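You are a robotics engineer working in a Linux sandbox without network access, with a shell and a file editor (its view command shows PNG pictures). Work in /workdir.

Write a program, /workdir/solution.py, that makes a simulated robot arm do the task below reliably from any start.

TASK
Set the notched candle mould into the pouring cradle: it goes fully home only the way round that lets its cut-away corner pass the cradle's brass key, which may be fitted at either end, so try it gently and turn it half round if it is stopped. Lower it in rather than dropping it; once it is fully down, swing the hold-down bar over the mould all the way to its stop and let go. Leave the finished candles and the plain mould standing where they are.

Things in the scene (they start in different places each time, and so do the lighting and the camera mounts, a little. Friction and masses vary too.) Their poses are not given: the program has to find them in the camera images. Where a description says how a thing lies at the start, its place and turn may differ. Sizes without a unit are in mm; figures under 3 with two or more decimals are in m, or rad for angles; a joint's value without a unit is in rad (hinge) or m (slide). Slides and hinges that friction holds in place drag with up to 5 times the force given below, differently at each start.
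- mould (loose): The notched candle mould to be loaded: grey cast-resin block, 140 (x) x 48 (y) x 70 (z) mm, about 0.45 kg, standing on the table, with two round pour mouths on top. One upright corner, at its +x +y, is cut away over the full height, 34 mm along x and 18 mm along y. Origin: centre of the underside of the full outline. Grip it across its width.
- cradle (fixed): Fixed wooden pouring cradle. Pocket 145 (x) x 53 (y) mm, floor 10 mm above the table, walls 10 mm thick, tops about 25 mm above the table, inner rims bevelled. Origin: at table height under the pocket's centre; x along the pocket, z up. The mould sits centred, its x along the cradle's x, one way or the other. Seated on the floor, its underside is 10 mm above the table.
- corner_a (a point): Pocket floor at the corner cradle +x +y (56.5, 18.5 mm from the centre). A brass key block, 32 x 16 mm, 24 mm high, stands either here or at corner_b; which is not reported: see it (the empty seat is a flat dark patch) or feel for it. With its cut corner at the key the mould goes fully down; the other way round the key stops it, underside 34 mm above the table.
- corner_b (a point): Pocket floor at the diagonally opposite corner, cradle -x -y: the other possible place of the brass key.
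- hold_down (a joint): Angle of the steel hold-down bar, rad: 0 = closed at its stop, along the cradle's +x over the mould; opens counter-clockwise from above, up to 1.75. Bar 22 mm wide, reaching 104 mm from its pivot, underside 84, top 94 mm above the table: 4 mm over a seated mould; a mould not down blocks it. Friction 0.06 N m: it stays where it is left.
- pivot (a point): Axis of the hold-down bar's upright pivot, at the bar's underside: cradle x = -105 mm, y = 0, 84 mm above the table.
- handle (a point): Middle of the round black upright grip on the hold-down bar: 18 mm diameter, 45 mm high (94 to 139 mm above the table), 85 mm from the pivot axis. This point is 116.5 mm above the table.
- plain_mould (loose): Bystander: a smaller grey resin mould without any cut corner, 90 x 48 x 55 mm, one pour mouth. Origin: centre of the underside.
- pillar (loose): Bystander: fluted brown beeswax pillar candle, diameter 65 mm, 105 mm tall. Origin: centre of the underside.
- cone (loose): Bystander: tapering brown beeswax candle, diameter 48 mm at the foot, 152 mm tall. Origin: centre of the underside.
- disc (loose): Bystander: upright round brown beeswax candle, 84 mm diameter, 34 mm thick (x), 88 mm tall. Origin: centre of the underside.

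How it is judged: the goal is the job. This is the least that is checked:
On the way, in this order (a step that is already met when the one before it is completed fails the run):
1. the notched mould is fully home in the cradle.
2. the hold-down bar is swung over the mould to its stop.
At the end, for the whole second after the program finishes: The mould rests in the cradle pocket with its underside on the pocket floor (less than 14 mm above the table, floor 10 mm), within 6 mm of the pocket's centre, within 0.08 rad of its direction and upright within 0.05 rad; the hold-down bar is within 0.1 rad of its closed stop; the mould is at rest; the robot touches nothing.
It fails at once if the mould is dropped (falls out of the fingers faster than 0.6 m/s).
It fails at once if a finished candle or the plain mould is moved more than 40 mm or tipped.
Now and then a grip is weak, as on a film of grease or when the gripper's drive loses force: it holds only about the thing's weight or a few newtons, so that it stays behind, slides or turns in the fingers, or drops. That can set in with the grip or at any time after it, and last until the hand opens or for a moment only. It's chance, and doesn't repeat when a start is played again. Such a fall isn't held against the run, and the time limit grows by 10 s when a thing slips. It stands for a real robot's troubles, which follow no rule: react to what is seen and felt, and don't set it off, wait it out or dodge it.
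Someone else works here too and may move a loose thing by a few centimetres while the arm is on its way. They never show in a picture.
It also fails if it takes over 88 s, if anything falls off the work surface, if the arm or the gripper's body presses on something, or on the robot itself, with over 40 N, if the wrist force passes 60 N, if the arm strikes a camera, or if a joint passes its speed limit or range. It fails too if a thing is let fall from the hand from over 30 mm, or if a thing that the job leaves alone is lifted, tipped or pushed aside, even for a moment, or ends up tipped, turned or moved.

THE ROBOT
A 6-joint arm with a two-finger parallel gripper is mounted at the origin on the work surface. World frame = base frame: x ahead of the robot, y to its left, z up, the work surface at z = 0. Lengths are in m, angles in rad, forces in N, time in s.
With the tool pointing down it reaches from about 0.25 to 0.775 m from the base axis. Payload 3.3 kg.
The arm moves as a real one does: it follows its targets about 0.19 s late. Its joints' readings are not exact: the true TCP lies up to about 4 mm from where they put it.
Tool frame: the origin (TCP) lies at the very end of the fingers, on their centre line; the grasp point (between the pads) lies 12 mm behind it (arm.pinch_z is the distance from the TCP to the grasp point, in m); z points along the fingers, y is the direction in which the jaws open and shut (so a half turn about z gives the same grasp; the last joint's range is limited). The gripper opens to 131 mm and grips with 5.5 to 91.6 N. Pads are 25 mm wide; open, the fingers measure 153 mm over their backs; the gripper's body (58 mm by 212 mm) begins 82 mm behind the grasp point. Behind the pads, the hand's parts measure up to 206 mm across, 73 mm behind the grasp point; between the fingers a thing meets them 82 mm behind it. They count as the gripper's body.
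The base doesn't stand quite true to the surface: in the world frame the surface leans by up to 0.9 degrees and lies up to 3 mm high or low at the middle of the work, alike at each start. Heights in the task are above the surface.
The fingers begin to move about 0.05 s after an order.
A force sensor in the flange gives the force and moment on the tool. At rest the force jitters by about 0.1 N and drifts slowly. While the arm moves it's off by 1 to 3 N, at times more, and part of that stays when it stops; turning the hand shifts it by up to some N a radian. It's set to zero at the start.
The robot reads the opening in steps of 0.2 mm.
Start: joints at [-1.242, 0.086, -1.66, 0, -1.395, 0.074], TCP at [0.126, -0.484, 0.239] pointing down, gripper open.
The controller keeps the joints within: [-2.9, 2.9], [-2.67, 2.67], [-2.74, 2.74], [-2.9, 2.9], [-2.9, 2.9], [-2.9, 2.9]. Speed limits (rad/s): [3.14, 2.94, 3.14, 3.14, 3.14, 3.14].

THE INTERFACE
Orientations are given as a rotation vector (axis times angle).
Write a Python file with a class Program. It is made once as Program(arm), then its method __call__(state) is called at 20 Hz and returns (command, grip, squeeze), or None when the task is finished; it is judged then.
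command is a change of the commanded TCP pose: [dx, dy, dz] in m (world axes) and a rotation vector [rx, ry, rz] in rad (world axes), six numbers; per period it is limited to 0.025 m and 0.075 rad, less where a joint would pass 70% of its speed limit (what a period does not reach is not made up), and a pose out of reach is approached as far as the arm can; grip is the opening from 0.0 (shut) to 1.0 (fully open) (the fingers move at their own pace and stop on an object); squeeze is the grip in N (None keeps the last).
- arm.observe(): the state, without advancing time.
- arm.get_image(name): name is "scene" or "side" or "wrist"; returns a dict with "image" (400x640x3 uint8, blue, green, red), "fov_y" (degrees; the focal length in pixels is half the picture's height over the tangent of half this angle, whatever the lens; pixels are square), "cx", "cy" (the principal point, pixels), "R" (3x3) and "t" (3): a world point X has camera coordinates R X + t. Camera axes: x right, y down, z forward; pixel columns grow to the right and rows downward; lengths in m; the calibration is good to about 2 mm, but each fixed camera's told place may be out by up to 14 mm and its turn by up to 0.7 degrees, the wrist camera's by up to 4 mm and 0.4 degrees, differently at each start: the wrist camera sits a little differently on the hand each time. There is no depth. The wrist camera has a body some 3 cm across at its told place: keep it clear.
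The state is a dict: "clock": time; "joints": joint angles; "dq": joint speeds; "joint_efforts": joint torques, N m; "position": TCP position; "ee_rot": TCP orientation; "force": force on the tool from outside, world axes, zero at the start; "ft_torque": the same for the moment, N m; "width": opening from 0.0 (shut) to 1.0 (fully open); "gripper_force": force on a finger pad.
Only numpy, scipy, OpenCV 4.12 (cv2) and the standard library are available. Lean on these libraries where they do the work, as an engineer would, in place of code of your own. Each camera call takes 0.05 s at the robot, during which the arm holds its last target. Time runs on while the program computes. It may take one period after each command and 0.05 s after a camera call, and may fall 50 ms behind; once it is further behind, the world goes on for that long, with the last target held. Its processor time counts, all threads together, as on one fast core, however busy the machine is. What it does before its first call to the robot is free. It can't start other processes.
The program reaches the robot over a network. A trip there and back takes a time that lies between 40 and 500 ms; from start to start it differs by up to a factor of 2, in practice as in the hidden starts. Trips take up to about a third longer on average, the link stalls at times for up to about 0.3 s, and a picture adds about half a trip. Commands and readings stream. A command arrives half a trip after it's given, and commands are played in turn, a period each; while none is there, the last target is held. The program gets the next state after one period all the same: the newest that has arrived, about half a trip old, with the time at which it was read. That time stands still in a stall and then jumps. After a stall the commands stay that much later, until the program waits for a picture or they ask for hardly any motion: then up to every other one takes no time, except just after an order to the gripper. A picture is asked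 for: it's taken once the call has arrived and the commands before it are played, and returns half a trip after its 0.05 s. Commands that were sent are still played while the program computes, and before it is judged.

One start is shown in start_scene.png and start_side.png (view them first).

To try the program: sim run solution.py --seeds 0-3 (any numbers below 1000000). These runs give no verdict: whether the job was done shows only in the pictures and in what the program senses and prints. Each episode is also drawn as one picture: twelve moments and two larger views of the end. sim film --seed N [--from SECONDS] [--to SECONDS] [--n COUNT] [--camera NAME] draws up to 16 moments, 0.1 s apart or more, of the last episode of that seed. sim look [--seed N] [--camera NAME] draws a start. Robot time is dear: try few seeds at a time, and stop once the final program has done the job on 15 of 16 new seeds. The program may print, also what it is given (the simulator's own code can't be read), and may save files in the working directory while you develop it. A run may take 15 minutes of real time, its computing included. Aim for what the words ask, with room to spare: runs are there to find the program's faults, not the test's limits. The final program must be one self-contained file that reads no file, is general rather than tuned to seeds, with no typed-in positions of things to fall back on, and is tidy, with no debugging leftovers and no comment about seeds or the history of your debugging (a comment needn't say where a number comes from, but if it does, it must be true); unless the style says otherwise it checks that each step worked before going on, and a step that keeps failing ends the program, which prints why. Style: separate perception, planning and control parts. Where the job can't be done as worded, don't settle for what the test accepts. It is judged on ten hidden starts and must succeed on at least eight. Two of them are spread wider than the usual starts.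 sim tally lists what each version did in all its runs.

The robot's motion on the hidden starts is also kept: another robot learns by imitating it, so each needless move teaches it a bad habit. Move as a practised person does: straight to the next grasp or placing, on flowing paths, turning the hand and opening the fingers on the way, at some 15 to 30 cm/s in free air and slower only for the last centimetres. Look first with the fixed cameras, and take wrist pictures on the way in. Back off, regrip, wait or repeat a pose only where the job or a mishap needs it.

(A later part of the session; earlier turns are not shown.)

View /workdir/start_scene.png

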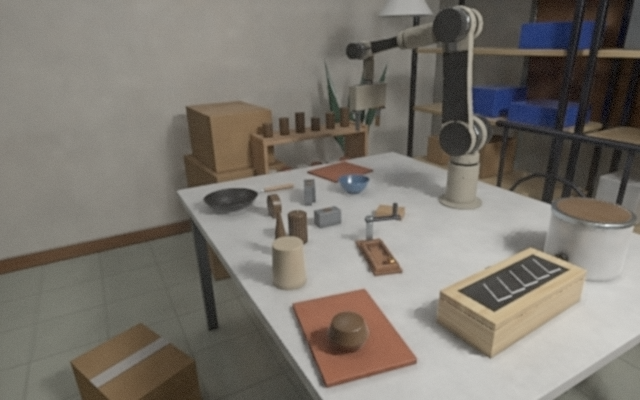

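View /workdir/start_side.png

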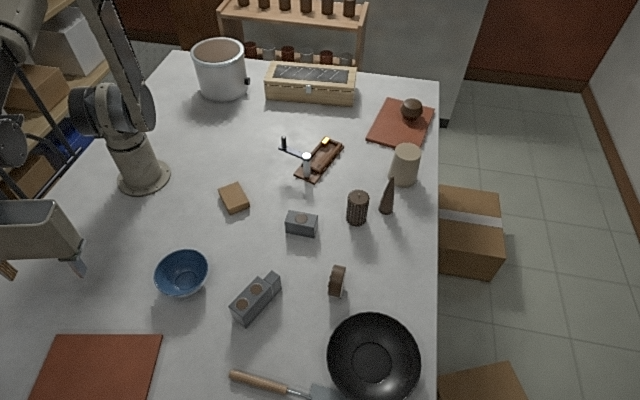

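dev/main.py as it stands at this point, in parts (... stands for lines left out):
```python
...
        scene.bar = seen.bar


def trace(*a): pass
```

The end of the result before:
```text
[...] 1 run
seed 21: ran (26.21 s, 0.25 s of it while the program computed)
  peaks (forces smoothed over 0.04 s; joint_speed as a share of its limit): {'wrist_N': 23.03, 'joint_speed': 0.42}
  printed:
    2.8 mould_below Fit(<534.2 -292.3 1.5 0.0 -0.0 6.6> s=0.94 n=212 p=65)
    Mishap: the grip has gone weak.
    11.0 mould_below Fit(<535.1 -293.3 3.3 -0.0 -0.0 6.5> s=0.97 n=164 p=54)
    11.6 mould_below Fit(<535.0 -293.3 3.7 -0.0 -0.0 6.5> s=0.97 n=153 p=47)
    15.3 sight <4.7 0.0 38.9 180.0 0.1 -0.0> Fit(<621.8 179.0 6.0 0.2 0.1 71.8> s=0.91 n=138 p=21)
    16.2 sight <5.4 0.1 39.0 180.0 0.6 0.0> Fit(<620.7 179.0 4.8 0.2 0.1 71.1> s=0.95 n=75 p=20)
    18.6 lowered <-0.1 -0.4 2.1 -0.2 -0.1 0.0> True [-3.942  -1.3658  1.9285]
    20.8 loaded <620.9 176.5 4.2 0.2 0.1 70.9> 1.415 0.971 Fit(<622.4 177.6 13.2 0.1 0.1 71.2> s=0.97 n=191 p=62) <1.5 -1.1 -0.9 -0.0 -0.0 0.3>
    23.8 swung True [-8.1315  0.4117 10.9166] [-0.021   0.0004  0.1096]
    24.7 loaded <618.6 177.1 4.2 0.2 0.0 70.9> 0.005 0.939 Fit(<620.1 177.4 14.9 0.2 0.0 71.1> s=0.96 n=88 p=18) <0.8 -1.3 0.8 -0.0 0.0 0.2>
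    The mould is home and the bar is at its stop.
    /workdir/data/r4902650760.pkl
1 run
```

```bash
cd /workdir; cat > dev/build.sh <<'E'
cd /workdir; python3 - <<'P'
s=open('dev/main.py').read()
s=s[:s.index('def trace(*a)')].rstrip()+'\n'
open('solution.py','w').write(''.join(l for l in s.splitlines(True) if not l.lstrip().startswith('trace(')))
P
E
bash dev/build.sh; wc -l solution.py; awk 'length>100{print FILENAME": "FNR}' solution.py; python3 -m pyflakes solution.py 2>&1 | head; sed -n 1,600p solution.py
```

```bash
cd /workdir; sleep 1; sed -n '600,$p' solution.py
```

```text
1268 solution.py
solution.py: 1167
solution.py:653:9: local variable 'off' is assigned to but never used
solution.py:1252:9: local variable 'felt' is assigned to but never used
"""Set the notched candle mould into the pouring cradle and close the hold-down bar.

The file has four parts: the known shapes, perception (pictures to poses), planning
(poses to grasps and paths) and control (paths and force guards to commands).  Program
strings them together.  Lengths are in m, angles in rad; a pose is a 4x4 matrix.
"""
from collections import deque
from dataclasses import dataclass, replace
from itertools import product

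import cv2
import numpy as np
from scipy import fft
from scipy.ndimage import gaussian_filter1d, maximum_filter1d
from scipy.spatial.transform import Rotation

cv2.setNumThreads(1)

# ======================================================================================
# Known shapes
# ======================================================================================

MOULD_X, MOULD_Y, MOULD_H = 0.070, 0.024, 0.070     # half length, half width, height
NOTCH_X, NOTCH_Y = 0.036, 0.006                     # inner corner of the cut
MOUTHS_X, MOUTH_R = (-0.0453, 0.0057), 0.015
BALANCE_X = -0.005                                  # the mould's centre of mass

PLATE_X, PLATE_Y = (-0.125, 0.0905), 0.0425         # the cradle's base plate
POCKET_X, POCKET_Y, WALL = 0.0725, 0.0265, 0.010
FLOOR_Z, WALL_Z, KEY_Z = 0.010, 0.025, 0.034
KEY_X, KEY_Y = 0.0565, 0.0185
PIVOT_X, CAP_R, CAP_Z = -0.105, 0.014, 0.101
BAR_LENGTH, BAR_Y, BAR_Z, BAR_OPEN = 0.104, 0.011, (0.084, 0.094), 1.75
HANDLE_X, HANDLE_R, HANDLE_Z = 0.085, 0.009, 0.139

CONE_R, CONE_H = 0.024, 0.152

FULL_OPENING = 0.131
PAD_X, FINGER_T = 0.0125, 0.011                     # half width, thickness
BODY_X, BODY_Y = 0.029, 0.106                       # half sizes of the gripper's body
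BODY_Z, CARRIER_Z = 0.0935, 0.0845                  # from the TCP back to body and carriers
CARRIER_Y = 0.0375                                  # a carrier's reach beyond its pad


def pose(x=0.0, y=0.0, z=0.0, yaw=0.0):
    c, s = np.cos(yaw), np.sin(yaw)
    return np.array([[c, -s, 0, x], [s, c, 0, y], [0, 0, 1, z], [0, 0, 0, 1.0]])


def rigid(rotvec, shift=(0, 0, 0)):
    T = np.eye(4)
    T[:3, :3], T[:3, 3] = Rotation.from_rotvec(rotvec).as_matrix(), shift
    return T


def apply(T, points):
    return np.asarray(points) @ T[:3, :3].T + T[:3, 3]


def yaw_of(T):
    return np.arctan2(T[1, 0], T[0, 0])


def tilt_of(T):
    return np.arccos(np.clip(T[2, 2], -1, 1))


def wrap(angle):
    return (angle + np.pi) % (2 * np.pi) - np.pi


def bar_pose(cradle, angle):
    return cradle @ pose(PIVOT_X, yaw=angle)


inv = np.linalg.inv

# ======================================================================================
# Perception
# ======================================================================================

PLAIN, OUTLINE, DISC = 0, 1, 2      # edges: any contrast, brown outline, brown on its left


def polyline(corners, kind=PLAIN, closed=True, step=0.004):
    """Edge samples as rows of (point, tangent, kind)."""
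    corners = np.array(corners, float)
    rows = []
    for a, b in zip(corners if closed else corners[:-1], np.roll(corners, -1, 0)):
        length = np.linalg.norm(b - a)
        n = max(1, round(length / step))
        rows += [np.r_[a + (b - a) * (i + 0.5) / n, (b - a) / length, kind] for i in range(n)]
    return np.array(rows)


def ring(x, y, z, radius, kind=PLAIN, n=24):
    a = np.arange(n) * 2 * np.pi / n
    c, s, one = np.cos(a), np.sin(a), np.ones(n)
    return np.c_[x + radius * c, y + radius * s, z * one, -s, c, 0 * one, kind * one]


def level(outline, z, kind=PLAIN):
    return polyline([(x, y, z) for x, y in outline], kind)


def prism(outline, low, high, kind=PLAIN):
    uprights = [polyline([(x, y, low), (x, y, high)], kind, False) for x, y in outline]
    return np.vstack([level(outline, low, kind), level(outline, high, kind), *uprights])


def rectangle(x0, x1, half_y):
    return [(x0, -half_y), (x1, -half_y), (x1, half_y), (x0, half_y)]


@dataclass
class Shape:
    """Edges that show in a picture, and the boxes (low, high corner) that hide them."""
    edges: np.ndarray
    boxes: list

    def at(self, T):
        return [(inv(T), np.array(self.boxes))]


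MOULD_OUTLINE = [(-MOULD_X, -MOULD_Y), (MOULD_X, -MOULD_Y), (MOULD_X, NOTCH_Y),
                 (NOTCH_X, NOTCH_Y), (NOTCH_X, MOULD_Y), (-MOULD_X, MOULD_Y)]
MOULD = Shape(
    np.vstack([prism(MOULD_OUTLINE, 0, MOULD_H)]
              + [ring(x, 0, MOULD_H, MOUTH_R, DISC, 40) for x in MOUTHS_X]),
    [[(-MOULD_X, -MOULD_Y, 0), (NOTCH_X, MOULD_Y, MOULD_H)],
     [(-MOULD_X, -MOULD_Y, 0), (MOULD_X, NOTCH_Y, MOULD_H)]])
CRADLE = Shape(
    np.vstack([prism(rectangle(*PLATE_X, PLATE_Y), 0, FLOOR_Z, OUTLINE),
               level(rectangle(-POCKET_X - WALL, POCKET_X + WALL, POCKET_Y + WALL),
                     WALL_Z, OUTLINE),
               level(rectangle(-POCKET_X, POCKET_X, POCKET_Y), WALL_Z),
               ring(PIVOT_X, 0, CAP_Z, CAP_R)]),
    [[(PLATE_X[0], -PLATE_Y, 0), (PLATE_X[1], PLATE_Y, FLOOR_Z)],
     [(-POCKET_X - WALL, -POCKET_Y - WALL, 0), (POCKET_X + WALL, POCKET_Y + WALL, WALL_Z)]])
CAP = Shape(ring(PIVOT_X, 0, CAP_Z, CAP_R), CRADLE.boxes)
POST = Shape(None, [[(PIVOT_X - CAP_R, -CAP_R, 0), (PIVOT_X + CAP_R, CAP_R, CAP_Z)]])
BAR = Shape(
    np.vstack([polyline([(CAP_R, -BAR_Y, BAR_Z[1]), (BAR_LENGTH, -BAR_Y, BAR_Z[1]),
                         (BAR_LENGTH, BAR_Y, BAR_Z[1]), (CAP_R, BAR_Y, BAR_Z[1])], closed=False),
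               ring(HANDLE_X, 0, HANDLE_Z, HANDLE_R)]),
    [[(-CAP_R, -BAR_Y, BAR_Z[0]), (BAR_LENGTH, BAR_Y, BAR_Z[1])],
     [(HANDLE_X - HANDLE_R, -HANDLE_R, BAR_Z[1]), (HANDLE_X + HANDLE_R, HANDLE_R, HANDLE_Z)]])


def hand_shape(opening, grow=0.003):
    """The gripper in the tool frame as the wrist camera sees it, a little oversize."""
    edge = 0.021        # half width at the body's rounded lower edge
    boxes = [[(-edge - grow, -BODY_Y, -0.17), (edge + grow, BODY_Y, -BODY_Z + grow)]]
    for side in (-1, 1):
        for half_x, reach, low in ((PAD_X, FINGER_T, 0), (edge, CARRIER_Y, -CARRIER_Z)):
            y = sorted([side * (opening / 2 - grow), side * (opening / 2 + reach + grow)])
            boxes.append([(-half_x - grow, y[0], -BODY_Z), (half_x + grow, y[1], low + grow)])
    return Shape(None, boxes)


def sight_blocked(eye, points, solids, reach=1.0, shrink=0.0):
    """Whether the ray from the eye meets a solid before `reach` times the way to each point."""
    blocked = np.zeros(len(points), bool)
    for to_local, boxes in solids:
        origin = apply(to_local, eye)
        ray = (apply(to_local, points) - origin).T + 1e-12
        a = (boxes[:, 0] + shrink - origin)[:, :, None] / ray
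        b = (boxes[:, 1] - shrink - origin)[:, :, None] / ray
        enter, leave = np.minimum(a, b).max(1), np.maximum(a, b).min(1)
        blocked |= ((enter < leave) & (enter < reach) & (leave > 0)).any(0)
    return blocked


def redness(bgr):
    return (bgr[..., 2] - bgr[..., 0]) / (bgr[..., 2] + bgr[..., 0] + 20)


TABLE_SPOTS = np.array(list(product(np.arange(0, 0.9, 0.02), np.arange(-0.8, 0.8, 0.02), [0])))


class View:
    """A calibrated picture."""

    def __init__(self, shot):
        self.image = shot["image"].astype(np.float32)
        self.image = np.maximum(self.image - 0.7 * np.percentile(self.image[::6, ::6], 1), 0)
        self.R, self.t = np.array(shot["R"]), np.array(shot["t"])
        self.focal = self.image.shape[0] / 2 / np.tan(np.radians(shot["fov_y"]) / 2)
        self.centre = np.array([shot["cx"], shot["cy"]])
        self.eye = -self.R.T @ self.t
        self.pose = np.block([[self.R.T, self.eye[:, None]], [np.eye(4)[3]]])
        self.solids = []        # what is known to stand in the way
        pixels = self.project(TABLE_SPOTS)
        table = np.median(self.sample(pixels[self.shows(pixels)][None])[0], 0)
        self.neutral, self.brightness = redness(table), table.sum()

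    def project(self, points):
        p = points @ self.R.T + self.t
        return self.centre + self.focal * p[..., :2] / np.maximum(p[..., 2:], 1e-3)

    def shows(self, pixels, border=4):
        limit = np.array(self.image.shape[1::-1]) - border
        return ((pixels > border) & (pixels < limit)).all(-1)

    def sample(self, pixels, image=None):
        """Values at a two-dimensional array of pixel positions."""
        return cv2.remap(self.image if image is None else image, pixels.astype(np.float32),
                         None, cv2.INTER_LINEAR, borderMode=cv2.BORDER_REPLICATE)

    def from_above(self, corner, cell, size, z):
        """The picture redrawn on the level plane z; rows run along y, columns along x."""
        K = np.array([[self.focal, 0, self.centre[0]], [0, self.focal, self.centre[1]], [0, 0, 1]])
        H = K @ np.c_[self.R[:, :2] * cell, self.R @ np.r_[corner, z] + self.t]
        return cv2.warpPerspective(cv2.GaussianBlur(self.image, (3, 3), 0.6), H, size[::-1],
                                   flags=cv2.INTER_LINEAR | cv2.WARP_INVERSE_MAP,
                                   borderMode=cv2.BORDER_REPLICATE)


class TemplateSearch:
    """Finds a flat, level pattern at any place and turn, by correlation."""
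    CELL, BORDER = 0.003, 20

    def __init__(self, size, points, weights, field, turns, oriented):
        self.size, self.field, self.turns = size, field, turns
        self.spectra = []
        for turn in turns:
            cells = np.round(points @ pose(yaw=turn)[:2, :2].T / self.CELL).astype(int)
            canvas = np.zeros(size, np.complex64)
            np.add.at(canvas, (cells[:, 1], cells[:, 0]),
                      weights * (np.exp(2j * turn) if oriented else 1))
            self.spectra.append(fft.fft2(canvas).conj())

    def __call__(self, view, centre, z, count, allowed=lambda yaw: True, solids=()):
        """The best (x, y, yaw) about a centre at height z; what solids hide is left out."""
        corner = np.asarray(centre) - np.array(self.size[::-1]) / 2 * self.CELL
        field = self.field(view.from_above(corner, self.CELL, self.size, z))
        if view.solids or solids:
            rows, columns = np.indices(self.size).reshape(2, -1) * self.CELL
            points = np.c_[corner[0] + columns, corner[1] + rows, np.full(len(rows), z)]
            field *= (view.shows(view.project(points)) & ~sight_blocked(
                view.eye, points, [*view.solids, *solids])).reshape(self.size)
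        spectrum, border, peaks = fft.fft2(field), self.BORDER, []
        for turn, template in zip(self.turns, self.spectra):
            if not allowed(turn):
                continue
            score = fft.ifft2(spectrum * template).real[border:-border, border:-border].copy()
            for _ in range(3):
                _, best, _, cell = cv2.minMaxLoc(score)
                peaks.append((best, *(corner + (np.array(cell) + border) * self.CELL), turn))
                cv2.circle(score, cell, 6, -1e9, -1)
        found = []
        for _, x, y, yaw in sorted(peaks, reverse=True):
            if all(np.hypot(x - a, y - b) > 0.015 or abs(wrap(yaw - c)) > 0.3
                   for a, b, c in found):
                found.append((x, y, yaw))
                if len(found) == count:
                    break
        return found


def edge_field(bgr):
    """Edge direction (as a doubled angle) with a strength that saturates."""
    field = np.zeros(bgr.shape[:2], np.complex64)
    energy = 0.02 ** 2
    for layer in (np.log(bgr.sum(2) + 30), 1.5 * redness(bgr)):
        gx, gy = (cv2.Sobel(layer, -1, *order, scale=1 / 8) for order in ((1, 0), (0, 1)))
        field += (gx + 1j * gy) ** 2
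        energy = energy + gx * gx + gy * gy
    return field / energy


def brown_field(bgr):
    """+1 where the picture is brown, -1 where it is grey."""
    red = redness(bgr)
    return np.clip((red - np.percentile(red[::3, ::3], 35) - 0.06) / 0.04, -1, 1) + 0j


def top_search(size):
    """Search for the edges of the mould's top face."""
    top = MOULD.edges[MOULD.edges[:, 2] > MOULD_H - 1e-4]
    return TemplateSearch(size, top[:, :2], (-top[:, 4] + 1j * top[:, 3]) ** 2, edge_field,
                          np.radians(np.arange(0, 360, 6)), True)


def plate_search(size):
    """Search for a brown patch the size of the cradle's plate; gives the patch's middle."""
    half = np.array([(PLATE_X[1] - PLATE_X[0]) / 2, PLATE_Y])
    points = np.array(list(product(*(np.arange(-h - 0.02, h + 0.02, 0.001) for h in half))))
    weights = np.where((np.abs(points) < half).all(1), 1.0, -1.5)
    return TemplateSearch(size, points, weights, brown_field,
                          np.radians(np.arange(0, 180, 4)), False)


@dataclass
class Fit:
    pose: np.ndarray
    score: float        # how well the edges in view are borne out, 0 to 1
    count: int          # edge samples in view
    pinned: float       # edge samples that fix the place in the worst level direction


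class EdgeMatcher:
    """Compares the edges of a shape with a picture, near a given pose."""
    STEP = 0.5          # pixels between samples across an edge
    FEWEST = 8          # edge samples

    def __init__(self, view, shape, T, solids=(), stride=1, culled=True):
        self.view = view
        edges = shape.edges[::stride]
        points, tangents = apply(T, edges[:, :3]), edges[:, 3:6] @ T[:3, :3].T
        rays = points - view.eye
        rays /= np.linalg.norm(rays, axis=1, keepdims=True)
        left = np.cross(tangents, rays)
        own = shape.at(T)
        on_left, on_right = (sight_blocked(view.eye, points + side * 0.001 * left, own, np.inf)
                             for side in (1, -1))
        # Which way the brown lies from each edge: +1 left, -1 right, 0 no matter.
        brown = np.select([edges[:, 6] == DISC, edges[:, 6] == OUTLINE],
                          [1, on_left.astype(int) - on_right], 0)
        seen = (view.shows(view.project(points)) & (np.linalg.norm(left, axis=1) > 0.4)
                & ((edges[:, 6] != OUTLINE) | (brown != 0))
                & ~sight_blocked(view.eye, points, own, shrink=0.0002)
                & ~sight_blocked(view.eye, points, [*view.solids, *solids], shrink=0.0002))
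        seen |= not culled
        self.edges, self.brown = edges[seen], brown[seen]

    def profiles(self, T, reach):
        """Edge strength at offsets across each edge, these offsets, and how fast each edge
        moves across with the pose (shifts, then turns, along the shape's own axes)."""
        view = self.view
        points = apply(T, self.edges[:, :3])
        pixels = view.project(points)
        along = view.project(points + 0.0013 * self.edges[:, 3:6] @ T[:3, :3].T) - pixels
        normals = along[:, ::-1] * [1, -1] / np.linalg.norm(along, axis=1, keepdims=True)
        offsets = np.arange(-reach - 2, reach + 2.01, self.STEP)
        line = pixels[:, None] + offsets[:, None] * normals[:, None]
        bgr = sum(view.sample(line + k * along[:, None]) for k in (-1, 0, 1)) / 3
        grey, red = bgr.sum(2), redness(bgr)
        grey = grey / (grey.mean(1, keepdims=True) + 30)
        d_grey, d_red = (gaussian_filter1d(v, 1.0, axis=1, order=1)[:, 4:-4] / self.STEP
                         for v in (grey, red))
        strength = np.hypot(d_grey, 1.5 * d_red)
        step = (red[:, 7:-1] - red[:, 1:-7]) * self.brown[:, None]
        strength *= np.where(self.brown[:, None] != 0, np.clip(step / 0.12, 0.02, 1), 1)
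        depth = (points @ view.R.T + view.t)[:, 2:]
        slope = np.c_[normals * view.focal, -np.sum(normals * (pixels - view.centre), 1)]
        slope = slope / depth @ view.R @ T[:3, :3]
        return strength, offsets[4:-4], np.c_[slope, np.cross(self.edges[:, :3], slope)]

    @staticmethod
    def support(strength):
        return strength ** 2 / (strength ** 2 + 0.035 ** 2)

    def score(self, T):
        if len(self.edges) < self.FEWEST:
            return 0.0
        return float(np.mean(self.support(self.profiles(T, 0.5)[0].max(1))))

    def pinned(self, T):
        if len(self.edges) < self.FEWEST:
            return 0.0
        strength, _, J = self.profiles(T, 0.5)
        ways = J[:, :2] / (np.linalg.norm(J[:, :2], axis=1, keepdims=True) + 1e-9)
        return np.linalg.eigvalsh(ways.T * self.support(strength.max(1)) @ ways)[0]

    def align(self, T, span):
        """The best of all shifts of up to `span` along the shape's axes."""
        if len(self.edges) < self.FEWEST:
            return T
        shifts = np.stack(np.meshgrid(*(np.arange(-s, s + 1e-6, step) for s, step
                                        in zip(span, (0.001, 0.001, 0.003)))), -1).reshape(-1, 3)
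        scale = self.view.focal / np.linalg.norm(T[:3, 3] - self.view.eye)
        strength, offsets, J = self.profiles(T, np.ceil(1.7 * max(span) * scale))
        rival = maximum_filter1d(strength, 13, axis=1) + 1e-6
        support = gaussian_filter1d(self.support(strength) * strength / rival, 1.0, axis=1)
        cells = np.rint((J[:, :3] @ shifts.T - offsets[0]) / self.STEP).astype(int)
        votes = np.take_along_axis(support, np.clip(cells, 0, len(offsets) - 1), 1).sum(0)
        return T @ pose(*shifts[np.argmax(votes)])

    def refine(self, T, expected, sigma, reaches):
        """Gauss-Newton on edge distances; sigma is the likely departure from `expected`."""
        if len(self.edges) < self.FEWEST:
            return T
        stiffness = 1 / np.square(sigma)
        for reach in reaches:
            strength, offsets, J = self.profiles(T, reach)
            peak = np.argmax(strength * np.exp(-0.5 * (offsets / reach) ** 2), 1)
            peak, row = np.clip(peak, 1, len(offsets) - 2), np.arange(len(peak))
            before, top, after = (strength[row, peak + k] for k in (-1, 0, 1))
            bend = np.minimum(before - 2 * top + after, -1e-6)
            miss = offsets[peak] + self.STEP * np.clip((before - after) / (2 * bend), -1, 1)
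            departure = inv(expected) @ T
            departure = np.r_[departure[:3, 3], Rotation.from_matrix(departure[:3, :3]).as_rotvec()]
            move = np.zeros(6)
            for _ in range(3):
                weight = self.support(top) / (1 + ((miss - J @ move) / (0.35 * reach)) ** 2)
                move = np.linalg.solve(J.T * weight @ J + np.diag(stiffness),
                                       J.T @ (weight * miss) - stiffness * departure)
            T = T @ rigid(move[3:], move[:3])
        return T


def best_fit(view, shape, guesses, sigma, solids=lambda T: (), merit=lambda T: 1.0,
             span=None, keep=2):
    """Fit a shape from each guess and return the best fit, with its score times merit."""
    rough = []
    for guess in guesses:
        matcher = EdgeMatcher(view, shape, guess, solids(guess), stride=2)
        T = matcher.refine(matcher.align(guess, span) if span else guess, guess, sigma, (4, 2.5))
        count = len(matcher.edges)
        rough.append((matcher.score(T) * merit(T) * count / (count + 10), T, guess))
    fits = []
    for _, T, guess in sorted(rough, key=lambda item: -item[0])[:keep]:
        matcher = EdgeMatcher(view, shape, T, solids(T))
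        T = matcher.refine(T, guess, sigma, (3, 2, 1.5, 1.5))
        fits.append(Fit(T, matcher.score(T) * merit(T), len(matcher.edges), matcher.pinned(T)))
    return max(fits, key=lambda fit: fit.score * fit.count / (fit.count + 20))


def colours(view, points, solids=()):
    """The colours at those of the points that are in sight."""
    pixels = view.project(points)
    seen = view.shows(pixels) & ~sight_blocked(view.eye, points, [*view.solids, *solids])
    return view.sample(pixels[seen][None])[0] if seen.any() else np.zeros((0, 3))


def greyness(view, mould):
    """The share of the mould's top, beside the mouths, that is not brown."""
    spots = [(x, y, MOULD_H) for x, y in product((-0.064, -0.02, 0.03), (-0.017, 0, 0.017))]
    spots += [(0.045, -0.009, MOULD_H), (0.06, -0.009, MOULD_H)]
    red = redness(colours(view, apply(mould, spots)))
    return float(np.mean(red < view.neutral + 0.05)) if len(red) else 1.0


def find_bar(view, cradle, low=-0.06, high=BAR_OPEN + 0.03):
    """The bar's angle and a score, from its edges and the darkness of its handle."""
    matcher = EdgeMatcher(view, BAR, bar_pose(cradle, (low + high) / 2), culled=False)
    core = [(HANDLE_X, 0, z) for z in np.linspace(BAR_Z[1] + 0.008, HANDLE_Z - 0.004, 5)]

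    def score(angle):
        T = bar_pose(cradle, angle)
        shade = colours(view, apply(T, core)).sum(1) / view.brightness
        dark = np.mean(np.clip(1 - shade, 0, 0.6)) / 0.6 if len(shade) else 0.0
        return 0.7 * matcher.score(T) + 0.3 * dark

    angle = max(np.arange(low, high, 0.02), key=score)
    angle = max(angle + np.linspace(-0.015, 0.015, 7), key=score)
    return angle, score(angle)


def post_evidence(view, cradle):
    """How grey the post looks, and how well its cap's rim is borne out."""
    cap = EdgeMatcher(view, CAP, cradle).score(cradle)
    core = [(PIVOT_X, 0, z) for z in np.linspace(0.03, CAP_Z, 6)]
    red = redness(colours(view, apply(cradle, core)))
    return (cap + (np.mean(red < view.neutral + 0.08) if len(red) else 0.0)) / 2


def key_evidence(view, cradle, bar):
    """How much more like brass corner a looks than corner b; a hidden one counts as neither."""
    solids = POST.at(cradle) + BAR.at(bar_pose(cradle, bar))
    top = np.array(list(product(KEY_X + np.linspace(-0.012, 0.012, 7),
                                KEY_Y + np.linspace(-0.005, 0.005, 3), [KEY_Z])))
    floor = [(x, 0, FLOOR_Z) for x in np.linspace(-0.05, 0.05, 21)]

    wood = colours(view, apply(cradle, floor), solids)
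    if not len(wood):
        return 0.0
    wood = np.median(wood, 0)

    def yellowness(bgr):
        return bgr @ [-1, 2, -1] / (bgr.sum(-1) + 30)

    def brassiness(end):
        bgr = colours(view, apply(cradle, top * [end, end, 1]), solids)
        if len(bgr) < 9:
            return 0.035
        gleam = np.clip(np.log((bgr[:, 2] + 10) / (wood[2] + 10)) - 0.3, 0, 0.5)
        coloured = np.clip((redness(bgr) - view.neutral - 0.04) / 0.1, 0, 1)
        coloured[bgr[:, 2] > 0.45 * view.brightness] = 1
        return np.percentile(coloured * (yellowness(bgr) - yellowness(wood) + 0.1 * gleam), 70)

    return brassiness(1) - brassiness(-1)


def find_cone(view, centre, half_span):
    """Place (x, y) and score of the tapering candle: a dark, brownish triangle."""
    smooth = cv2.GaussianBlur(view.image, (3, 3), 0.6)
    grey = np.log(smooth.sum(2) + 30)
    likely = (grey < cv2.blur(grey, (21, 21)) - 0.1) & (redness(smooth) > view.neutral + 0.01)
    z = np.linspace(0.15, 0.95, 9) * CONE_H
    radius = (0.002 + (CONE_R - 0.002) * (1 - z / CONE_H))[:, None]
    for cell in (0.004, 0.001):
        grid = np.stack(np.meshgrid(*(np.arange(c - h, c + h, cell)
                                      for c, h in zip(centre, half_span))), -1).reshape(-1, 2)
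        for height in z[[4, 6]]:
            core = view.project(np.c_[grid, np.full(len(grid), height)])
            shown = view.shows(core)
            grid = grid[shown][likely[tuple(np.round(core[shown]).astype(int).T[::-1])]]
        if not len(grid):
            return None, 0.0
        across = (grid - view.eye[:2])[:, None, ::-1] * [1, -1]
        across /= np.linalg.norm(across, axis=2, keepdims=True)
        heights = np.broadcast_to(z, (len(grid), len(z)))
        inner, outer = (np.array([view.sample(view.project(np.dstack(
            [grid[:, None] + side * across * r, heights])), grey) for side in (-1, 1)])
            for r in (np.maximum(radius - 0.003, 0), radius + 0.004))
        contrast = np.maximum(outer - inner, 0).min(0)
        score = np.mean(contrast / (contrast + 0.2), 1)
        centre, half_span = grid[np.argmax(score)], (0.006, 0.006)
    return centre, float(score.max())


@dataclass
class Scene:
    """What is believed about the things on the table."""
    mould: np.ndarray
    cradle: np.ndarray
    bar: float          # rad
    key: int            # +1 at corner a, -1 at corner b
    cone: np.ndarray    # (x, y) in the cradle's frame, or None if it was not seen

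    def seat(self):
        """The pose of the mould when it is home."""
        return self.cradle @ pose(z=FLOOR_Z, yaw=0 if self.key > 0 else np.pi)

    def is_home(self, mould):
        off = inv(self.seat()) @ mould
        return bool(np.abs(off[:2, 3]).max() < 0.006 and off[2, 3] < 0.007
                    and abs(yaw_of(off)) < 0.08 and tilt_of(off) < 0.08)

    def fixture(self):
        return POST.at(self.cradle) + BAR.at(bar_pose(self.cradle, self.bar))


class Eyes:
    """Takes pictures and finds the things in them."""
    WORK_CENTRE, WORK_CELLS, NEAR_CELLS = (0.50, 0.0), (450, 300), (108, 108)
    ON_TABLE = (0.02, 0.02, 0.003, 0.008, 0.008, 0.2)       # spreads for EdgeMatcher.refine
    FROM_WRIST = (0.01, 0.01, 0.004, 0.002, 0.002, 0.1)
    ASLANT = (0.01, 0.01, 0.01, 0.1, 0.1, 0.1)
    IN_HAND = (0.005, 0.005, 0.004, 0.001, 0.02, 0.004)
    GOOD = 0.6

    def __init__(self, arm):
        self.arm = arm
        self.mould_anywhere = top_search(self.WORK_CELLS)
        self.mould_nearby = top_search(self.NEAR_CELLS)
        self.plate_anywhere = plate_search(self.WORK_CELLS)
        self.plate_nearby = plate_search(self.NEAR_CELLS)
        self.camera_to_tool = None

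    def fixed(self, name):
        return View(self.arm.get_image(name))

    def wrist(self, opening):
        """A wrist picture, and the tool's pose when it was taken."""
        view = self.fixed("wrist")
        tool = view.pose @ self.camera_to_tool
        view.solids = hand_shape(opening).at(tool)
        return view, tool

    def survey(self, tool):
        """Find everything with the fixed cameras, while the tool rests at the given pose."""
        views = [self.fixed("side"), self.fixed("scene")]
        self.camera_to_tool = inv(self.fixed("wrist").pose) @ tool
        cradles = [self.cradle_anywhere(views[0])]
        cradles.append(self.cradle_anywhere(views[1], cradles[0]))
        seen = [(view, fit.pose) for view, fit in zip(views, cradles) if fit.score > self.GOOD]
        mould = next(filter(None, map(self.mould_from_afar, views)), None)
        if not seen or mould is None:
            return None
        bar = find_bar(*seen[0])[0]
        key = sum(key_evidence(view, T, bar) for view, T in seen)
        cradle = seen[0][1]
        cone, score = find_cone(seen[0][0], self.WORK_CENTRE, (0.42, 0.6))
        cone = apply(inv(cradle), np.r_[cone, 0])[:2] if score > 0.45 else None
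        # One camera gives the layout; the two together place it better on the table.
        shift = pose(*np.mean([(T - cradle)[:2, 3] for _, T in seen], 0))
        return Scene(shift @ mould.pose, shift @ cradle, bar, 1 if key > 0 else -1, cone)

    def cradle_anywhere(self, view, hint=None):
        if hint is not None and hint.score > self.GOOD:
            return self.cradle_near(view, hint.pose, sigma=self.ON_TABLE)
        guesses = [pose(x, y, 0, yaw + flip) @ pose(-np.mean(PLATE_X))
                   for x, y, yaw in self.plate_anywhere(view, self.WORK_CENTRE, 0.015, 6)
                   for flip in (0, np.pi)]
        return best_fit(view, CRADLE, guesses, self.ON_TABLE, POST.at,
                        lambda T: 0.7 + 0.3 * post_evidence(view, T), keep=3)

    def cradle_near(self, view, cradle, solids=(), sigma=FROM_WRIST):
        """Fit the cradle when it may lie some centimetres from the given pose."""
        middle, yaw = apply(cradle, (np.mean(PLATE_X), 0, 0)), yaw_of(cradle)
        places = self.plate_nearby(view, middle[:2], middle[2] + 0.013, 3,
                                   lambda turn: abs(wrap(2 * (turn - yaw))) < 0.14, solids)
        guesses = [cradle] + [pose(x - middle[0], y - middle[1]) @ cradle for x, y, _ in places]
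        return best_fit(view, CRADLE, guesses, sigma, lambda T: [*POST.at(T), *solids],
                        span=(0.01, 0.008, 0.003))

    def cradle_at(self, view, cradle, solids):
```

```text
    def cradle_at(self, view, cradle, solids):
        """Fit the cradle when it lies within a few millimetres of the given pose."""
        return best_fit(view, CRADLE, [cradle], self.FROM_WRIST, lambda T: solids,
                        span=(0.005, 0.005, 0))

    def mould_from_afar(self, view):
        guesses = [pose(x, y, 0, yaw)
                   for x, y, yaw in self.mould_anywhere(view, self.WORK_CENTRE, MOULD_H, 10)]
        fit = best_fit(view, MOULD, guesses, self.ON_TABLE,
                       merit=lambda T: greyness(view, T), keep=3)
        return fit if fit.score > self.GOOD else None

    def mould_below(self, view, near, perched=False):
        """The mould within some centimetres of a pose, in a wrist picture.  After a fall it
        may be perched on something, higher than the table and aslant."""
        z = near[2, 3]
        guesses = [pose(x, y, z, yaw)
                   for x, y, yaw in self.mould_nearby(view, near[:2, 3], z + MOULD_H, 4)]
        fit = best_fit(view, MOULD, guesses, self.FROM_WRIST,
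                       merit=lambda T: greyness(view, T), span=(0.004, 0.004, 0.009))
        if perched and fit.score < 0.9:
            middle = pose(z=MOULD_H)
            guesses = [pose(x, y, top, yaw) @ rigid((roll, pitch, 0)) @ inv(middle)
                       for top in MOULD_H + np.array([0.012, 0.028])
                       for x, y, yaw in self.mould_nearby(view, near[:2, 3], top, 2)
                       for roll, pitch in product((-0.3, 0, 0.3), (-0.17, 0, 0.17))]
            aslant = best_fit(view, MOULD, [near] + guesses, self.ASLANT, keep=4,
                              merit=lambda T: greyness(view, T), span=(0.004, 0.004, 0.006))
            fit = max(fit, aslant, key=lambda fit: fit.score)
        return fit if fit.score > self.GOOD - 0.1 and fit.count > 60 else None

    def mould_in_hand(self, view, tool, held):
        """The mould's pose in the tool frame; it may have slid or turned from `held`."""
        fit = best_fit(view, MOULD, [tool @ held], self.IN_HAND, span=(0.004, 0.005, 0.006))
        if fit.score < 0.75:
            guesses = [tool @ rigid((0, turn, 0), (0, 0, drop)) @ held for turn, drop
                       in product(np.linspace(-0.6, 0.6, 13), (0, 0.009, 0.018, 0.027))]
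            fit = best_fit(view, MOULD, guesses, self.IN_HAND, span=(0.008, 0.002, 0.003), keep=4)
        return inv(tool) @ fit.pose if fit.score > self.GOOD - 0.15 else None

    def loaded_cradle(self, view, scene, low, high):
        """The scene's cradle and bar as a wrist picture shows them, with the bar between the
        angles low and high, and whether the mould is home (None if too little of it shows)."""
        seated = MOULD.at(scene.seat())
        cradle = best_fit(view, CRADLE, [scene.cradle], self.FROM_WRIST,
                          lambda T: scene.fixture() + seated, span=(0.008, 0.008, 0.003))
        cradle = cradle.pose if cradle.score > self.GOOD and cradle.count > 30 else scene.cradle
        angle, score = find_bar(view, cradle, low, high)
        seen = replace(scene, cradle=cradle, bar=angle if score > 0.45 else None)
        if seen.bar is None:
            return seen, None
        mould = best_fit(view, MOULD, [seen.seat()], self.FROM_WRIST,
                         lambda T: CRADLE.at(cradle) + seen.fixture(), span=(0.004, 0.004, 0.003))
        off = inv(seen.seat()) @ mould.pose
        home = mould.score > self.GOOD and seen.is_home(mould.pose)
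        return seen, (home if mould.count > 120 else None)


# ======================================================================================
# Planning
#
# The hand is planned as (x, y, z, yaw, pitch).  Its yaw is that of the tool's x axis,
# towards the wrist camera, and is never wrapped, so that it tells where the last joint is.
# ======================================================================================

FLIP = rigid((np.pi, 0, 0))
CRUISE, TURN_RATE, ACCELERATION, PERIOD = 0.28, 1.35, 0.7, 0.05
ABOVE_CLUTTER = 0.125       # higher than anything in the way but the cone and the handle
ABOVE_ALL = 0.175
MOULD_OPENING, HANDLE_OPENING = 0.072, 0.044


def tool_pose(hand):
    return pose(*hand[:4]) @ rigid((0, hand[4], 0)) @ FLIP


def between_pads(held):
    """A mould's pose in the tool frame once the pads have centred and squared it."""
    side = np.sign(held[0, 0])
    squared = rigid((0, np.arctan2(-side * held[2, 0], side * held[0, 0]), 0),
                    (held[0, 3], 0, held[2, 3]))
    return squared @ FLIP @ pose(yaw=0 if side > 0 else np.pi)


def raised(hand, z):
    return np.r_[hand[:2], z, hand[3:]]


def bezier(*points, n=25):
    layers = np.repeat(np.array(points, float)[:, None], n, 1)
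    t = np.linspace(0, 1, n)[:, None]
    while len(layers) > 1:
        layers = layers[:-1] * (1 - t) + layers[1:] * t
    return layers[0]


def with_turn(path, start, goal, free):
    """The path with the whole turn from start to goal spread over the points marked free."""
    steps = np.linalg.norm(np.diff(path[:, :3], axis=0), axis=1) + 1e-6
    progress = gaussian_filter1d(np.r_[0, np.cumsum(steps * free[1:])], 2, mode="nearest")
    progress = (progress - progress[0]) / (progress[-1] - progress[0])
    return np.c_[path[:, :3], start[3:] + progress[:, None] * (goal[3:] - start[3:])]


def arch(start, goal, leave_z, turn_z, top_z):
    """Straight up to leave_z, then in a rounded arch at top_z down on to the goal; the hand
    turns while it is above turn_z."""
    top_z, leave_z = max(top_z, start[2], goal[2]), max(leave_z, start[2])
    way = goal - start
    corner = way * min(0.5, 0.07 / (np.linalg.norm(way[:2]) + 1e-9))
    path = np.vstack([
        bezier(start, raised(start, leave_z)),
        bezier(raised(start, leave_z), raised(start, top_z), raised(start + corner, top_z)),
        bezier(raised(start + corner, top_z), raised(goal - corner, top_z)),
        bezier(raised(goal - corner, top_z), raised(goal, top_z), goal)])
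    free = path[:, 2] >= turn_z
    free[-10:] = False
    return with_turn(path, start, goal, free)


def swoop(start, goal):
    """From free air in one curve that comes down on to the goal from above."""
    top_z = max(start[2], goal[2] + min(0.05, 0.3 * np.linalg.norm(goal[:2] - start[:2])))
    path = bezier(start, raised((start + goal) / 2, top_z), raised(goal, top_z), goal, n=60)
    return with_turn(path, start, goal, np.arange(len(path)) < len(path) - 4)


def funnel(start, goal, aligned_z):
    """Down to the goal, coming into line with it by the height aligned_z."""
    aligned_z = np.clip(aligned_z, goal[2], start[2])
    return np.vstack([bezier(start, raised(goal, 0.7 * start[2] + 0.3 * aligned_z),
                             raised(goal, aligned_z)), bezier(raised(goal, aligned_z), goal)])


def timed(path, start_speed, speed, end_speed):
    """Targets one period apart along a path, within the limits of speed and acceleration."""
    step = np.diff(path, axis=0)
    length = np.linalg.norm([np.linalg.norm(step[:, :3], axis=1),
                             np.linalg.norm(step[:, 3:], axis=1) * CRUISE / TURN_RATE], 4, axis=0)
    along = np.r_[0, np.cumsum(length + 1e-9)]
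    s = np.linspace(0, along[-1], 150)
    path, ds = np.array([np.interp(s, along, axis) for axis in path.T]).T, s[1]
    bend = np.linalg.norm(gaussian_filter1d(np.diff(path[:, :3], 2, axis=0), 3, axis=0), axis=1)
    limit = np.minimum(speed, np.r_[start_speed, np.maximum(ds / np.sqrt(bend + 1e-12), 0.06),
                                    end_speed])
    gain = 2 * ACCELERATION * np.abs(s[:, None] - s)
    v = np.sqrt((limit ** 2 + gain).min(1))
    t = np.r_[0, np.cumsum(2 * ds / (v[1:] + v[:-1]))]
    ticks = np.linspace(0, t[-1], max(1, int(np.ceil(t[-1] / PERIOD))) + 1)[1:]
    return np.array([np.interp(ticks, t, axis) for axis in path.T]).T


class Planner:
    """Chooses grasps and paths that suit the wrist's range and keep clear of tall things."""
    WRIST_RANGE = 2.75
    MARGIN = 0.02
    HAND = [(BODY_X, BODY_Y, BODY_Z), (BODY_X, MOULD_OPENING / 2 + CARRIER_Y, CARRIER_Z),
            (PAD_X, MOULD_OPENING / 2 + FINGER_T, 0)]

    def __init__(self, hand, last_joint):
        self.wrist_offset = last_joint - np.arctan2(hand[1], hand[0]) + hand[3]

    def wound(self, hand, near_yaw):
        """The same hand pose with the yaw nearest to near_yaw that the wrist allows, or None."""
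        straight = np.arctan2(hand[1], hand[0]) + self.wrist_offset
        yaws = straight + wrap(hand[3] - straight) + 2 * np.pi * np.array([-1, 0, 1])
        yaws = yaws[np.abs(yaws - straight) < self.WRIST_RANGE]
        if not len(yaws):
            return None
        return np.r_[hand[:3], yaws[np.argmin(np.abs(yaws - near_yaw))], hand[4]]

    def hand_for(self, mould, held, near_yaw):
        """The hand that puts the mould, held as given in the tool frame, at the given pose."""
        x_axis = (mould @ inv(held))[:3, 0]
        hand = np.r_[0, 0, 0, np.arctan2(x_axis[1], x_axis[0]), -np.arcsin(x_axis[2])]
        hand[:3] = mould[:3, 3] - apply(tool_pose(hand), held[:3, 3])
        return self.wound(hand, near_yaw)

    @staticmethod
    def clearance(scene, hands, parts):
        """Least gap between the tall things and the parts (half x, half y, underside) that the
        hand carries at these poses.  Heights are known better than places, and count double."""
        bar = bar_pose(scene.cradle, scene.bar)
        columns = [(*apply(bar, (0, 0, CAP_Z)), CAP_R),
                   (*apply(bar, (HANDLE_X, 0, HANDLE_Z)), HANDLE_R)]
        columns += [(*apply(bar, (x, 0, BAR_Z[1])), BAR_Y + 0.003)
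                    for x in np.linspace(0.02, BAR_LENGTH - BAR_Y, 5)]
        if scene.cone is not None:
            columns += [(*apply(scene.cradle, (*scene.cone, share * CONE_H)),
                         0.003 + (1 - share) * CONE_R) for share in (1, 0.8, 0.5)]
        x, y, top, radius = np.array(columns).T
        hands = np.atleast_2d(hands)[:, :, None]
        local = (x - hands[:, 0] + 1j * (y - hands[:, 1])) * np.exp(-1j * hands[:, 3])
        gaps = []
        for half_x, half_y, underside in parts:
            aside = np.hypot(np.maximum(np.abs(local.real) - half_x, 0),
                             np.maximum(np.abs(local.imag) - half_y, 0)) - radius
            gaps.append(np.maximum(aside, 2 * (hands[:, 2] + underside - top)).min())
        return min(gaps)

    def grasp(self, scene, hand, first_seen, committed=False):
        """The hand at the best grasp across the mould's width.  The tall things are known from
        the fixed cameras, so the grasp should also be clear where these showed the mould.  Once
        committed, the hand keeps its way round if it can."""
        doubt = np.r_[(first_seen - scene.mould)[:2, 3], 0, 0, 0]
        options = []
        for flip, x, depth in product((0, np.pi), BALANCE_X + 0.009 * np.arange(-5, 4),
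                                      (0.032, 0.024, 0.015)):
            if x * np.cos(flip) < -0.02:        # the wrist camera must see past the mould's end
                continue
            spot = (x, 0, MOULD_H - depth)
            pick = self.wound(np.r_[apply(scene.mould, spot), yaw_of(scene.mould) + flip, 0],
                              hand[3])
            if pick is None:
                continue
            place = self.hand_for(scene.seat(), inv(pose(*spot, flip) @ FLIP), pick[3])
            if place is None:
                continue
            gaps = [self.clearance(scene, at, self.HAND) for at in (pick, pick + doubt, place)]
            turning = abs(pick[3] - hand[3]) + 1.5 * abs(place[3] - pick[3])
            cost = (6 * np.sum(np.maximum(1 - np.array(gaps) / self.MARGIN, 0) ** 2)
                    + 100 * abs(x - BALANCE_X) - 150 * depth + 1.5 * turning)
            if committed and abs(pick[3] - hand[3]) > np.pi / 2:
                cost += 100
            if min(max(gaps[:2]), gaps[2]) > 0:
                options.append((cost, pick))
        if not options:
            raise GiveUp("no grasp suits the wrist's range and keeps the hand clear")
        return min(options, key=lambda option: option[0])[1]

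    def approach(self, scene, start, grasp):
        """The way to a point over the grasp from which to look: a low one if it is clear."""
        for height in (scene.mould[2, 3] + ABOVE_CLUTTER + 0.003, ABOVE_ALL):
            path = swoop(start, raised(grasp, height))
            if self.clearance(scene, path, self.HAND) > 1.5 * self.MARGIN:
                break
        return path

    def carry(self, scene, start, goal, hang):
        """An arch for the mould, which reaches `hang` below the TCP: a low one if it is clear."""
        base = scene.cradle[2, 3] + hang
        for top in (ABOVE_CLUTTER + 0.025, ABOVE_ALL + 0.005):
            path = arch(start, goal, base + 0.085, base + top - 0.02, base + top)
            aloft = path[np.linalg.norm(path[:, :2] - start[:2], axis=1) > 0.005]
            load = [(MOULD_X + 0.03, MOULD_Y + 0.01, -hang)]
            if not len(aloft) or self.clearance(scene, aloft, load) > self.MARGIN:
                break
        return path

    @staticmethod
    def until_in_view(path):
        """The path cut a little short if the wrist camera leads, as it then sees the far end of
        the cradle only before the mould is over it."""
        goal = path[-1]
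        left = goal[:2] - path[:, :2]
        ahead = left @ [np.cos(goal[3]), np.sin(goal[3])]
        early = np.flatnonzero((ahead > 0.015) & (np.linalg.norm(left, axis=1) < 0.04))
        return path[:early[-1] + 1] if len(early) else path

    def on_handle(self, scene, angles, flip, near_yaw):
        """Hand poses on the handle at these bar angles, the pads facing along the swing."""
        hands = []
        for angle in angles:
            bar = bar_pose(scene.cradle, angle)
            hand = self.wound(np.r_[apply(bar, (HANDLE_X, 0, HANDLE_Z - 0.028)),
                                    yaw_of(bar) + flip, 0], near_yaw)
            if hand is None:
                return None
            hands.append(hand)
            near_yaw = hand[3]
        return np.array(hands)

    def swing(self, scene, hand, end):
        """The swing of the bar, if possible with the wrist camera on the pivot's side."""
        angles = np.linspace(scene.bar, end, 40)
        for flip in (np.pi, 0):
            path = self.on_handle(scene, angles, flip, hand[3])
            if path is not None:
                return path
        raise GiveUp("the wrist cannot follow the bar")


# ======================================================================================
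# Control
#
# Motions are generators that yield one command a period.
# ======================================================================================

class Mishap(Exception):
    """A step went wrong, and can be tried again."""


class GiveUp(Exception):
    """The job cannot go on."""


class Motion:
    """Keeps the commanded hand pose and moves it along paths, watching grip and force."""
< truncated lines 299-359 >
..., since = None, -np.inf, self.state["clock"]
        while True:
            reached = (self.position - start[:3]) @ direction
            if zero is None and reached > -0.004:
                zero = np.median(self.forces, 0)
            if zero is not None and (zero - self.force) @ direction > limit:
                return True
            if reached > furthest + 0.0005:
                furthest, since = reached, self.state["clock"]
            if reached > distances[-1] - 0.001 or self.state["clock"] > since + 1.0:
                return False
            speed = speeds[np.searchsorted(distances, gone)]
            lead = 0.001 + self.LAG * speed
            gone = max(gone, min(gone + speed * PERIOD, reached + lead, distances[-1]))
            yield from self.tick(start + np.r_[direction * gone, 0, 0])

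    def ease(self, direction):
        """Take the target back to where the arm was stopped."""
        ahead = max((self.hand[:3] - self.position) @ direction - 0.0005, 0)
        yield from self.tick(self.hand - np.r_[direction * ahead, 0, 0])

    def close(self, squeeze):
        """Shut the fingers; returns the opening at which they stopped."""
        self.grip, self.squeeze, self.weak = 0.0, squeeze, False
        yield from self.wait(lambda: self.state["gripper_force"] > min(0.6 * squeeze, 4.0)
                             or self.opening < 0.004, 1.2)
        return self.opening

    def release(self, opening):
        """Open the fingers, and wait until they have begun to move."""
        self.loaded, self.grip, before = False, opening, self.opening
        if not (yield from self.wait(
                lambda: self.opening > min(before + 0.002, opening - 0.003), 1.5)):
            raise GiveUp("the fingers do not open")


# ======================================================================================
# The job
# ======================================================================================

DOWN = np.array([0, 0, -1.0])


class Program:
    MOULD_SQUEEZE, HANDLE_SQUEEZE = 40.0, 6.0
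    TRIES = 5

    def __init__(self, arm):
        self.eyes = Eyes(arm)
        self.motion = self.planner = self.scene = self.steps = None
        self.held = None        # the mould's pose in the tool frame, as the wrist camera sees it
        self.home = False       # whether the mould is in its seat
        self.fell = False       # whether it may have landed on something
        self.misses = 0         # approaches in a row that did not find it

    def __call__(self, state):
        if self.steps is None:
            self.motion = Motion(state)
            self.planner = Planner(self.motion.hand, state["joints"][5])
            self.steps = self.job()
        self.motion.sense(state)
        try:
            return next(self.steps, None)
        except GiveUp as reason:
            print(f"Stopped: {reason}.")
            return None

    def job(self):
        for _ in range(self.TRIES):
            self.scene = self.eyes.survey(self.motion.tool)
            if self.scene:
                break
        else:
            raise GiveUp("the fixed cameras do not show the mould and the cradle")
        for _ in range(self.TRIES):
            try:
                if not self.home:
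                    yield from self.pick()
                    yield from self.place()
                yield from self.close_bar()
                print("The mould is home and the bar is at its stop.")
                return
            except Mishap as mishap:
                reason = str(mishap)
            print(f"Mishap: {reason}.")
            yield from self.leave_handle() if self.home else self.find_again()
        raise GiveUp(f"{reason}, after {self.TRIES} tries")

    def look(self):
        return self.eyes.wrist(self.motion.opening)

    # ---- picking -------------------------------------------------------------------

    def aim(self, first_seen):
        """Find the mould under the hand; returns the grasp, and whether the mould stood sharp
        in the picture about where it was expected."""
        scene = self.scene
        fit = self.eyes.mould_below(self.look()[0], scene.mould, self.fell)
        self.misses = 0 if fit else self.misses + 1
        if self.misses > 1:
            raise GiveUp("the mould is not to be seen standing on its foot")
        if not fit:
            raise Mishap("the mould is not where it was seen")
        steady = fit.score > 0.85 and np.linalg.norm((fit.pose - scene.mould)[:2, 3]) < 0.02
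        scene.mould = fit.pose
        return self.planner.grasp(scene, self.motion.hand, first_seen, committed=True), steady

    def pick(self):
        """Come down on the mould, looking late in case it has been moved, and grip it."""
        motion, scene, first_seen = self.motion, self.scene, self.scene.mould
        motion.grip = MOULD_OPENING
        grasp = self.planner.grasp(scene, motion.hand, first_seen)
        yield from motion.follow(self.planner.approach(scene, motion.hand, grasp), end_speed=0.1)
        grasp, steady = self.aim(first_seen)
        top = scene.mould[2, 3] + MOULD_H
        if not steady or motion.hand[2] > top + 0.07:
            yield from motion.follow(funnel(motion.hand, raised(grasp, top + 0.028), 0), 0.18, 0.06)
            grasp, _ = self.aim(first_seen)
        yield from motion.follow(funnel(motion.hand, grasp, top + 0.014), 0.15)
        yield from motion.arrive(0.012)
        for _ in range(self.TRIES):
            opening = yield from motion.close(self.MOULD_SQUEEZE)
            if not motion.HOLDING[0] < opening < motion.HOLDING[1]:
                raise Mishap("the fingers did not shut on the mould's width")
            if (yield from motion.wait(motion.firm, 0.2)):
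                break
            print("The grip is weak: gripping again.")
            yield from motion.release(MOULD_OPENING - 0.012)
        else:
            raise GiveUp("the gripper does not squeeze")
        self.held = between_pads(inv(motion.tool) @ scene.mould)
        motion.loaded = True

    def find_again(self):
        """Let go, rise clear and find where the mould now is."""
        motion, scene = self.motion, self.scene
        self.fell = True
        yield from motion.release(MOULD_OPENING)
        yield from motion.follow([np.r_[motion.hand[:2], max(motion.hand[2], ABOVE_ALL),
                                        motion.hand[3], 0]])
        yield from motion.arrive(0.01)
        fit = (self.eyes.mould_below(self.look()[0], pose(*motion.position[:2]), perched=True)
               or self.eyes.mould_from_afar(self.eyes.fixed("side"))
               or self.eyes.mould_from_afar(self.eyes.fixed("scene")))
        if not fit:
            raise GiveUp("the mould is not to be seen standing on its foot")
        self.home = self.held is not None and scene.is_home(fit.pose)
        if self.home:
            self.true_across(scene.cradle, motion.tool)
        else:
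            scene.mould = fit.pose

    # ---- placing -------------------------------------------------------------------

    def holding(self, mould):
        """The hand that holds the mould at the given pose."""
        hand = self.planner.hand_for(mould, self.held, self.motion.hand[3])
        if hand is None:
            raise GiveUp("the wrist cannot turn the mould far enough")
        return hand

    def over_seat(self, height):
        """The hand that holds the mould in line with its seat, underside at this height."""
        return self.holding(self.scene.seat() @ pose(z=height - FLOOR_Z))

    def sight(self, fit_cradle):
        """Measure the held mould and the cradle in one picture, so that the camera's errors
        cancel; returns whether the cradle was made out.  A mould that has slid badly in the
        fingers is put back."""
        view, tool = self.look()
        held = self.eyes.mould_in_hand(view, tool, self.held)
        if held is None:
            yield from self.motion.wait(lambda: False, 0.3)     # ends early if it has fallen
        else:
            self.held = held
        if held is None or tilt_of(FLIP @ held) > 0.35:
            yield from self.put_back()
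            raise Mishap("the mould has turned in the fingers")
        fit = fit_cradle(view, self.scene.cradle, MOULD.at(tool @ held) + self.scene.fixture())
        seen = fit.score > self.eyes.GOOD and fit.pinned > 5
        if seen:
            self.scene.cradle = fit.pose
        return seen

    def put_back(self):
        """Stand the mould where it was picked up, feeling for the table."""
        motion, spot = self.motion, self.scene.mould
        yield from motion.arrive(0.005)
        above = self.holding(pose(z=ABOVE_CLUTTER) @ spot)
        path = [motion.hand]
        if np.linalg.norm((above - motion.hand)[:2]) > 0.01:
            path = self.planner.carry(self.scene, motion.hand, above, self.held[2, 3])
        down = self.holding(spot)
        low = raised(down, min(down[2] + 0.05, path[-1][2]))
        yield from motion.follow(np.vstack([path, low]), 0.2, 0.02)
        yield from motion.press(DOWN, [low[2] - down[2] + 0.008], [0.022], 4.0)
        yield from motion.ease(DOWN)

    def bring_over(self):
        """Carry the mould to just above the key, sighting the cradle on the way."""
        motion, planner = self.motion, self.planner
        above = self.over_seat(ABOVE_CLUTTER)
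        path = planner.carry(self.scene, motion.hand, above, self.held[2, 3])

        def better_put_back():
            picked, seat = (np.linalg.norm(motion.hand[:2] - T[:2, 3])
                            for T in (self.scene.mould, self.scene.cradle))
            return motion.weak and (picked < 0.06 or seat > 0.25)

        if not (yield from motion.follow(planner.until_in_view(path), CRUISE, 0.1, better_put_back)):
            yield from self.put_back()
            raise Mishap("the grip has gone weak")
        offsets = [-0.045, 0.03]
        while not (yield from self.sight(self.eyes.cradle_near)):
            if not offsets:
                raise GiveUp("the cradle cannot be made out from above")
            along = np.array([np.cos(above[3]), np.sin(above[3]), 0, 0, 0])
            yield from motion.follow([self.over_seat(ABOVE_ALL) + offsets.pop(0) * along])
        goal = self.over_seat(KEY_Z + 0.012)
        over_post = (goal - motion.hand)[:3] @ self.scene.cradle[:3, 0] > 0.01
        aligned = self.over_seat(CAP_Z + 0.004 if over_post else 0.075)[2]
        yield from motion.follow(funnel(motion.hand, goal, aligned), 0.2, 0.03)
        yield from self.sight(self.eyes.cradle_at)

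    def lower(self):
        """Lower the mould gently; returns its underside's height when it is stopped."""
        motion = self.motion
        yield from motion.follow([self.over_seat(KEY_Z + 0.005)], 0.03, 0.02)
        depths = [motion.hand[2] - self.over_seat(FLOOR_Z + z)[2] for z in (0.004, -0.008)]
        felt = yield from motion.press(DOWN, depths, (0.02, 0.01), 4.0)
        yield from motion.ease(DOWN)
        if not (felt and self.scene.is_home(motion.tool @ self.held)):
            yield from self.sight(self.eyes.cradle_at)
        return (inv(self.scene.cradle) @ motion.tool @ self.held)[2, 3]

    def place(self):
        motion, scene = self.motion, self.scene
        yield from self.bring_over()
        for attempt in range(self.TRIES):
            height = yield from self.lower()
            if height < FLOOR_Z + 0.007:
                break
            if height > KEY_Z - 0.004 or attempt % 2:
                print("The key stops the mould: turning it half round.")
                scene.key = -scene.key
                yield from self.bring_over()
            else:
                print("The mould has caught on the rim: lining it up again.")
                yield from motion.follow([raised(motion.hand, self.over_seat(KEY_Z + 0.008)[2])])
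                yield from motion.arrive()
                yield from self.sight(self.eyes.cradle_at)
        else:
            yield from self.put_back()
            yield from motion.release(MOULD_OPENING)
            raise GiveUp("the mould does not go home either way round")
        self.true_across(scene.cradle, motion.tool)
        self.home = True
        yield from motion.release(MOULD_OPENING - 0.008)

    def true_across(self, seen, tool):
        """Correct the cradle's place along the tool's y axis from a wrist sighting.  The pads
        centre the mould, so its sideways offset as seen in the hand is the camera's own."""
        across = tool[:3, 1]
        error = (seen - self.scene.cradle)[:3, 3] @ across - self.held[1, 3]
        self.scene.cradle = pose(*across * error) @ self.scene.cradle

    # ---- the hold-down bar ---------------------------------------------------------

    def close_bar(self):
        """Take the handle, checking the mould on the way, and swing the bar to its stop."""
        motion, scene = self.motion, self.scene
        clear = scene.cradle[2, 3] + HANDLE_Z + 0.012
        above = raised(self.planner.swing(scene, motion.hand, 0)[0], clear)
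        path = arch(motion.hand, above, clear - 0.06, clear - 0.04, clear + 0.025)
        yield from motion.follow(path, end_speed=0.08)
        motion.grip = HANDLE_OPENING
        view, tool = self.look()
        seen, home = self.eyes.loaded_cradle(view, scene, scene.bar - 0.3, scene.bar + 0.3)
        if home is False:
            self.home = False
            raise Mishap("the mould is not lying home in the cradle")
        if seen.bar is None:
            raise Mishap("the bar is not where it was seen")
        scene.bar = seen.bar
        self.true_across(seen.cradle, tool)

        swing = self.planner.swing(scene, motion.hand, 0.02)
        yield from motion.follow(funnel(motion.hand, swing[0], clear - 0.008), 0.12)
        yield from motion.arrive(0.012)
        opening = yield from motion.close(self.HANDLE_SQUEEZE)
        if abs(opening - 2 * HANDLE_R) > 0.006:
            raise Mishap("the fingers missed the handle")
        yield from motion.follow(swing, end_speed=0.02)
        onward = -scene.cradle[:3, 1]
        felt = yield from motion.press(onward, [0.007], [0.015], 4.5)
        yield from motion.ease(onward)
        scene.bar = 0.0
        yield from self.leave_handle()
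        if scene.bar > 0.05:
            raise Mishap(f"the bar stands {scene.bar:.2f} rad short of its stop")

    def leave_handle(self):
        """Let go, rise clear of the handle and see where the bar stands."""
        motion, scene = self.motion, self.scene
        yield from motion.release(HANDLE_OPENING)
        clear = scene.cradle[2, 3] + HANDLE_Z + 0.025
        yield from motion.follow([raised(motion.hand, max(clear, motion.hand[2]))])
        seen, _ = self.eyes.loaded_cradle(self.look()[0], scene, -0.06, BAR_OPEN + 0.03)
        if seen.bar is None:
            raise GiveUp("the bar cannot be made out")
        scene.bar = seen.bar
```

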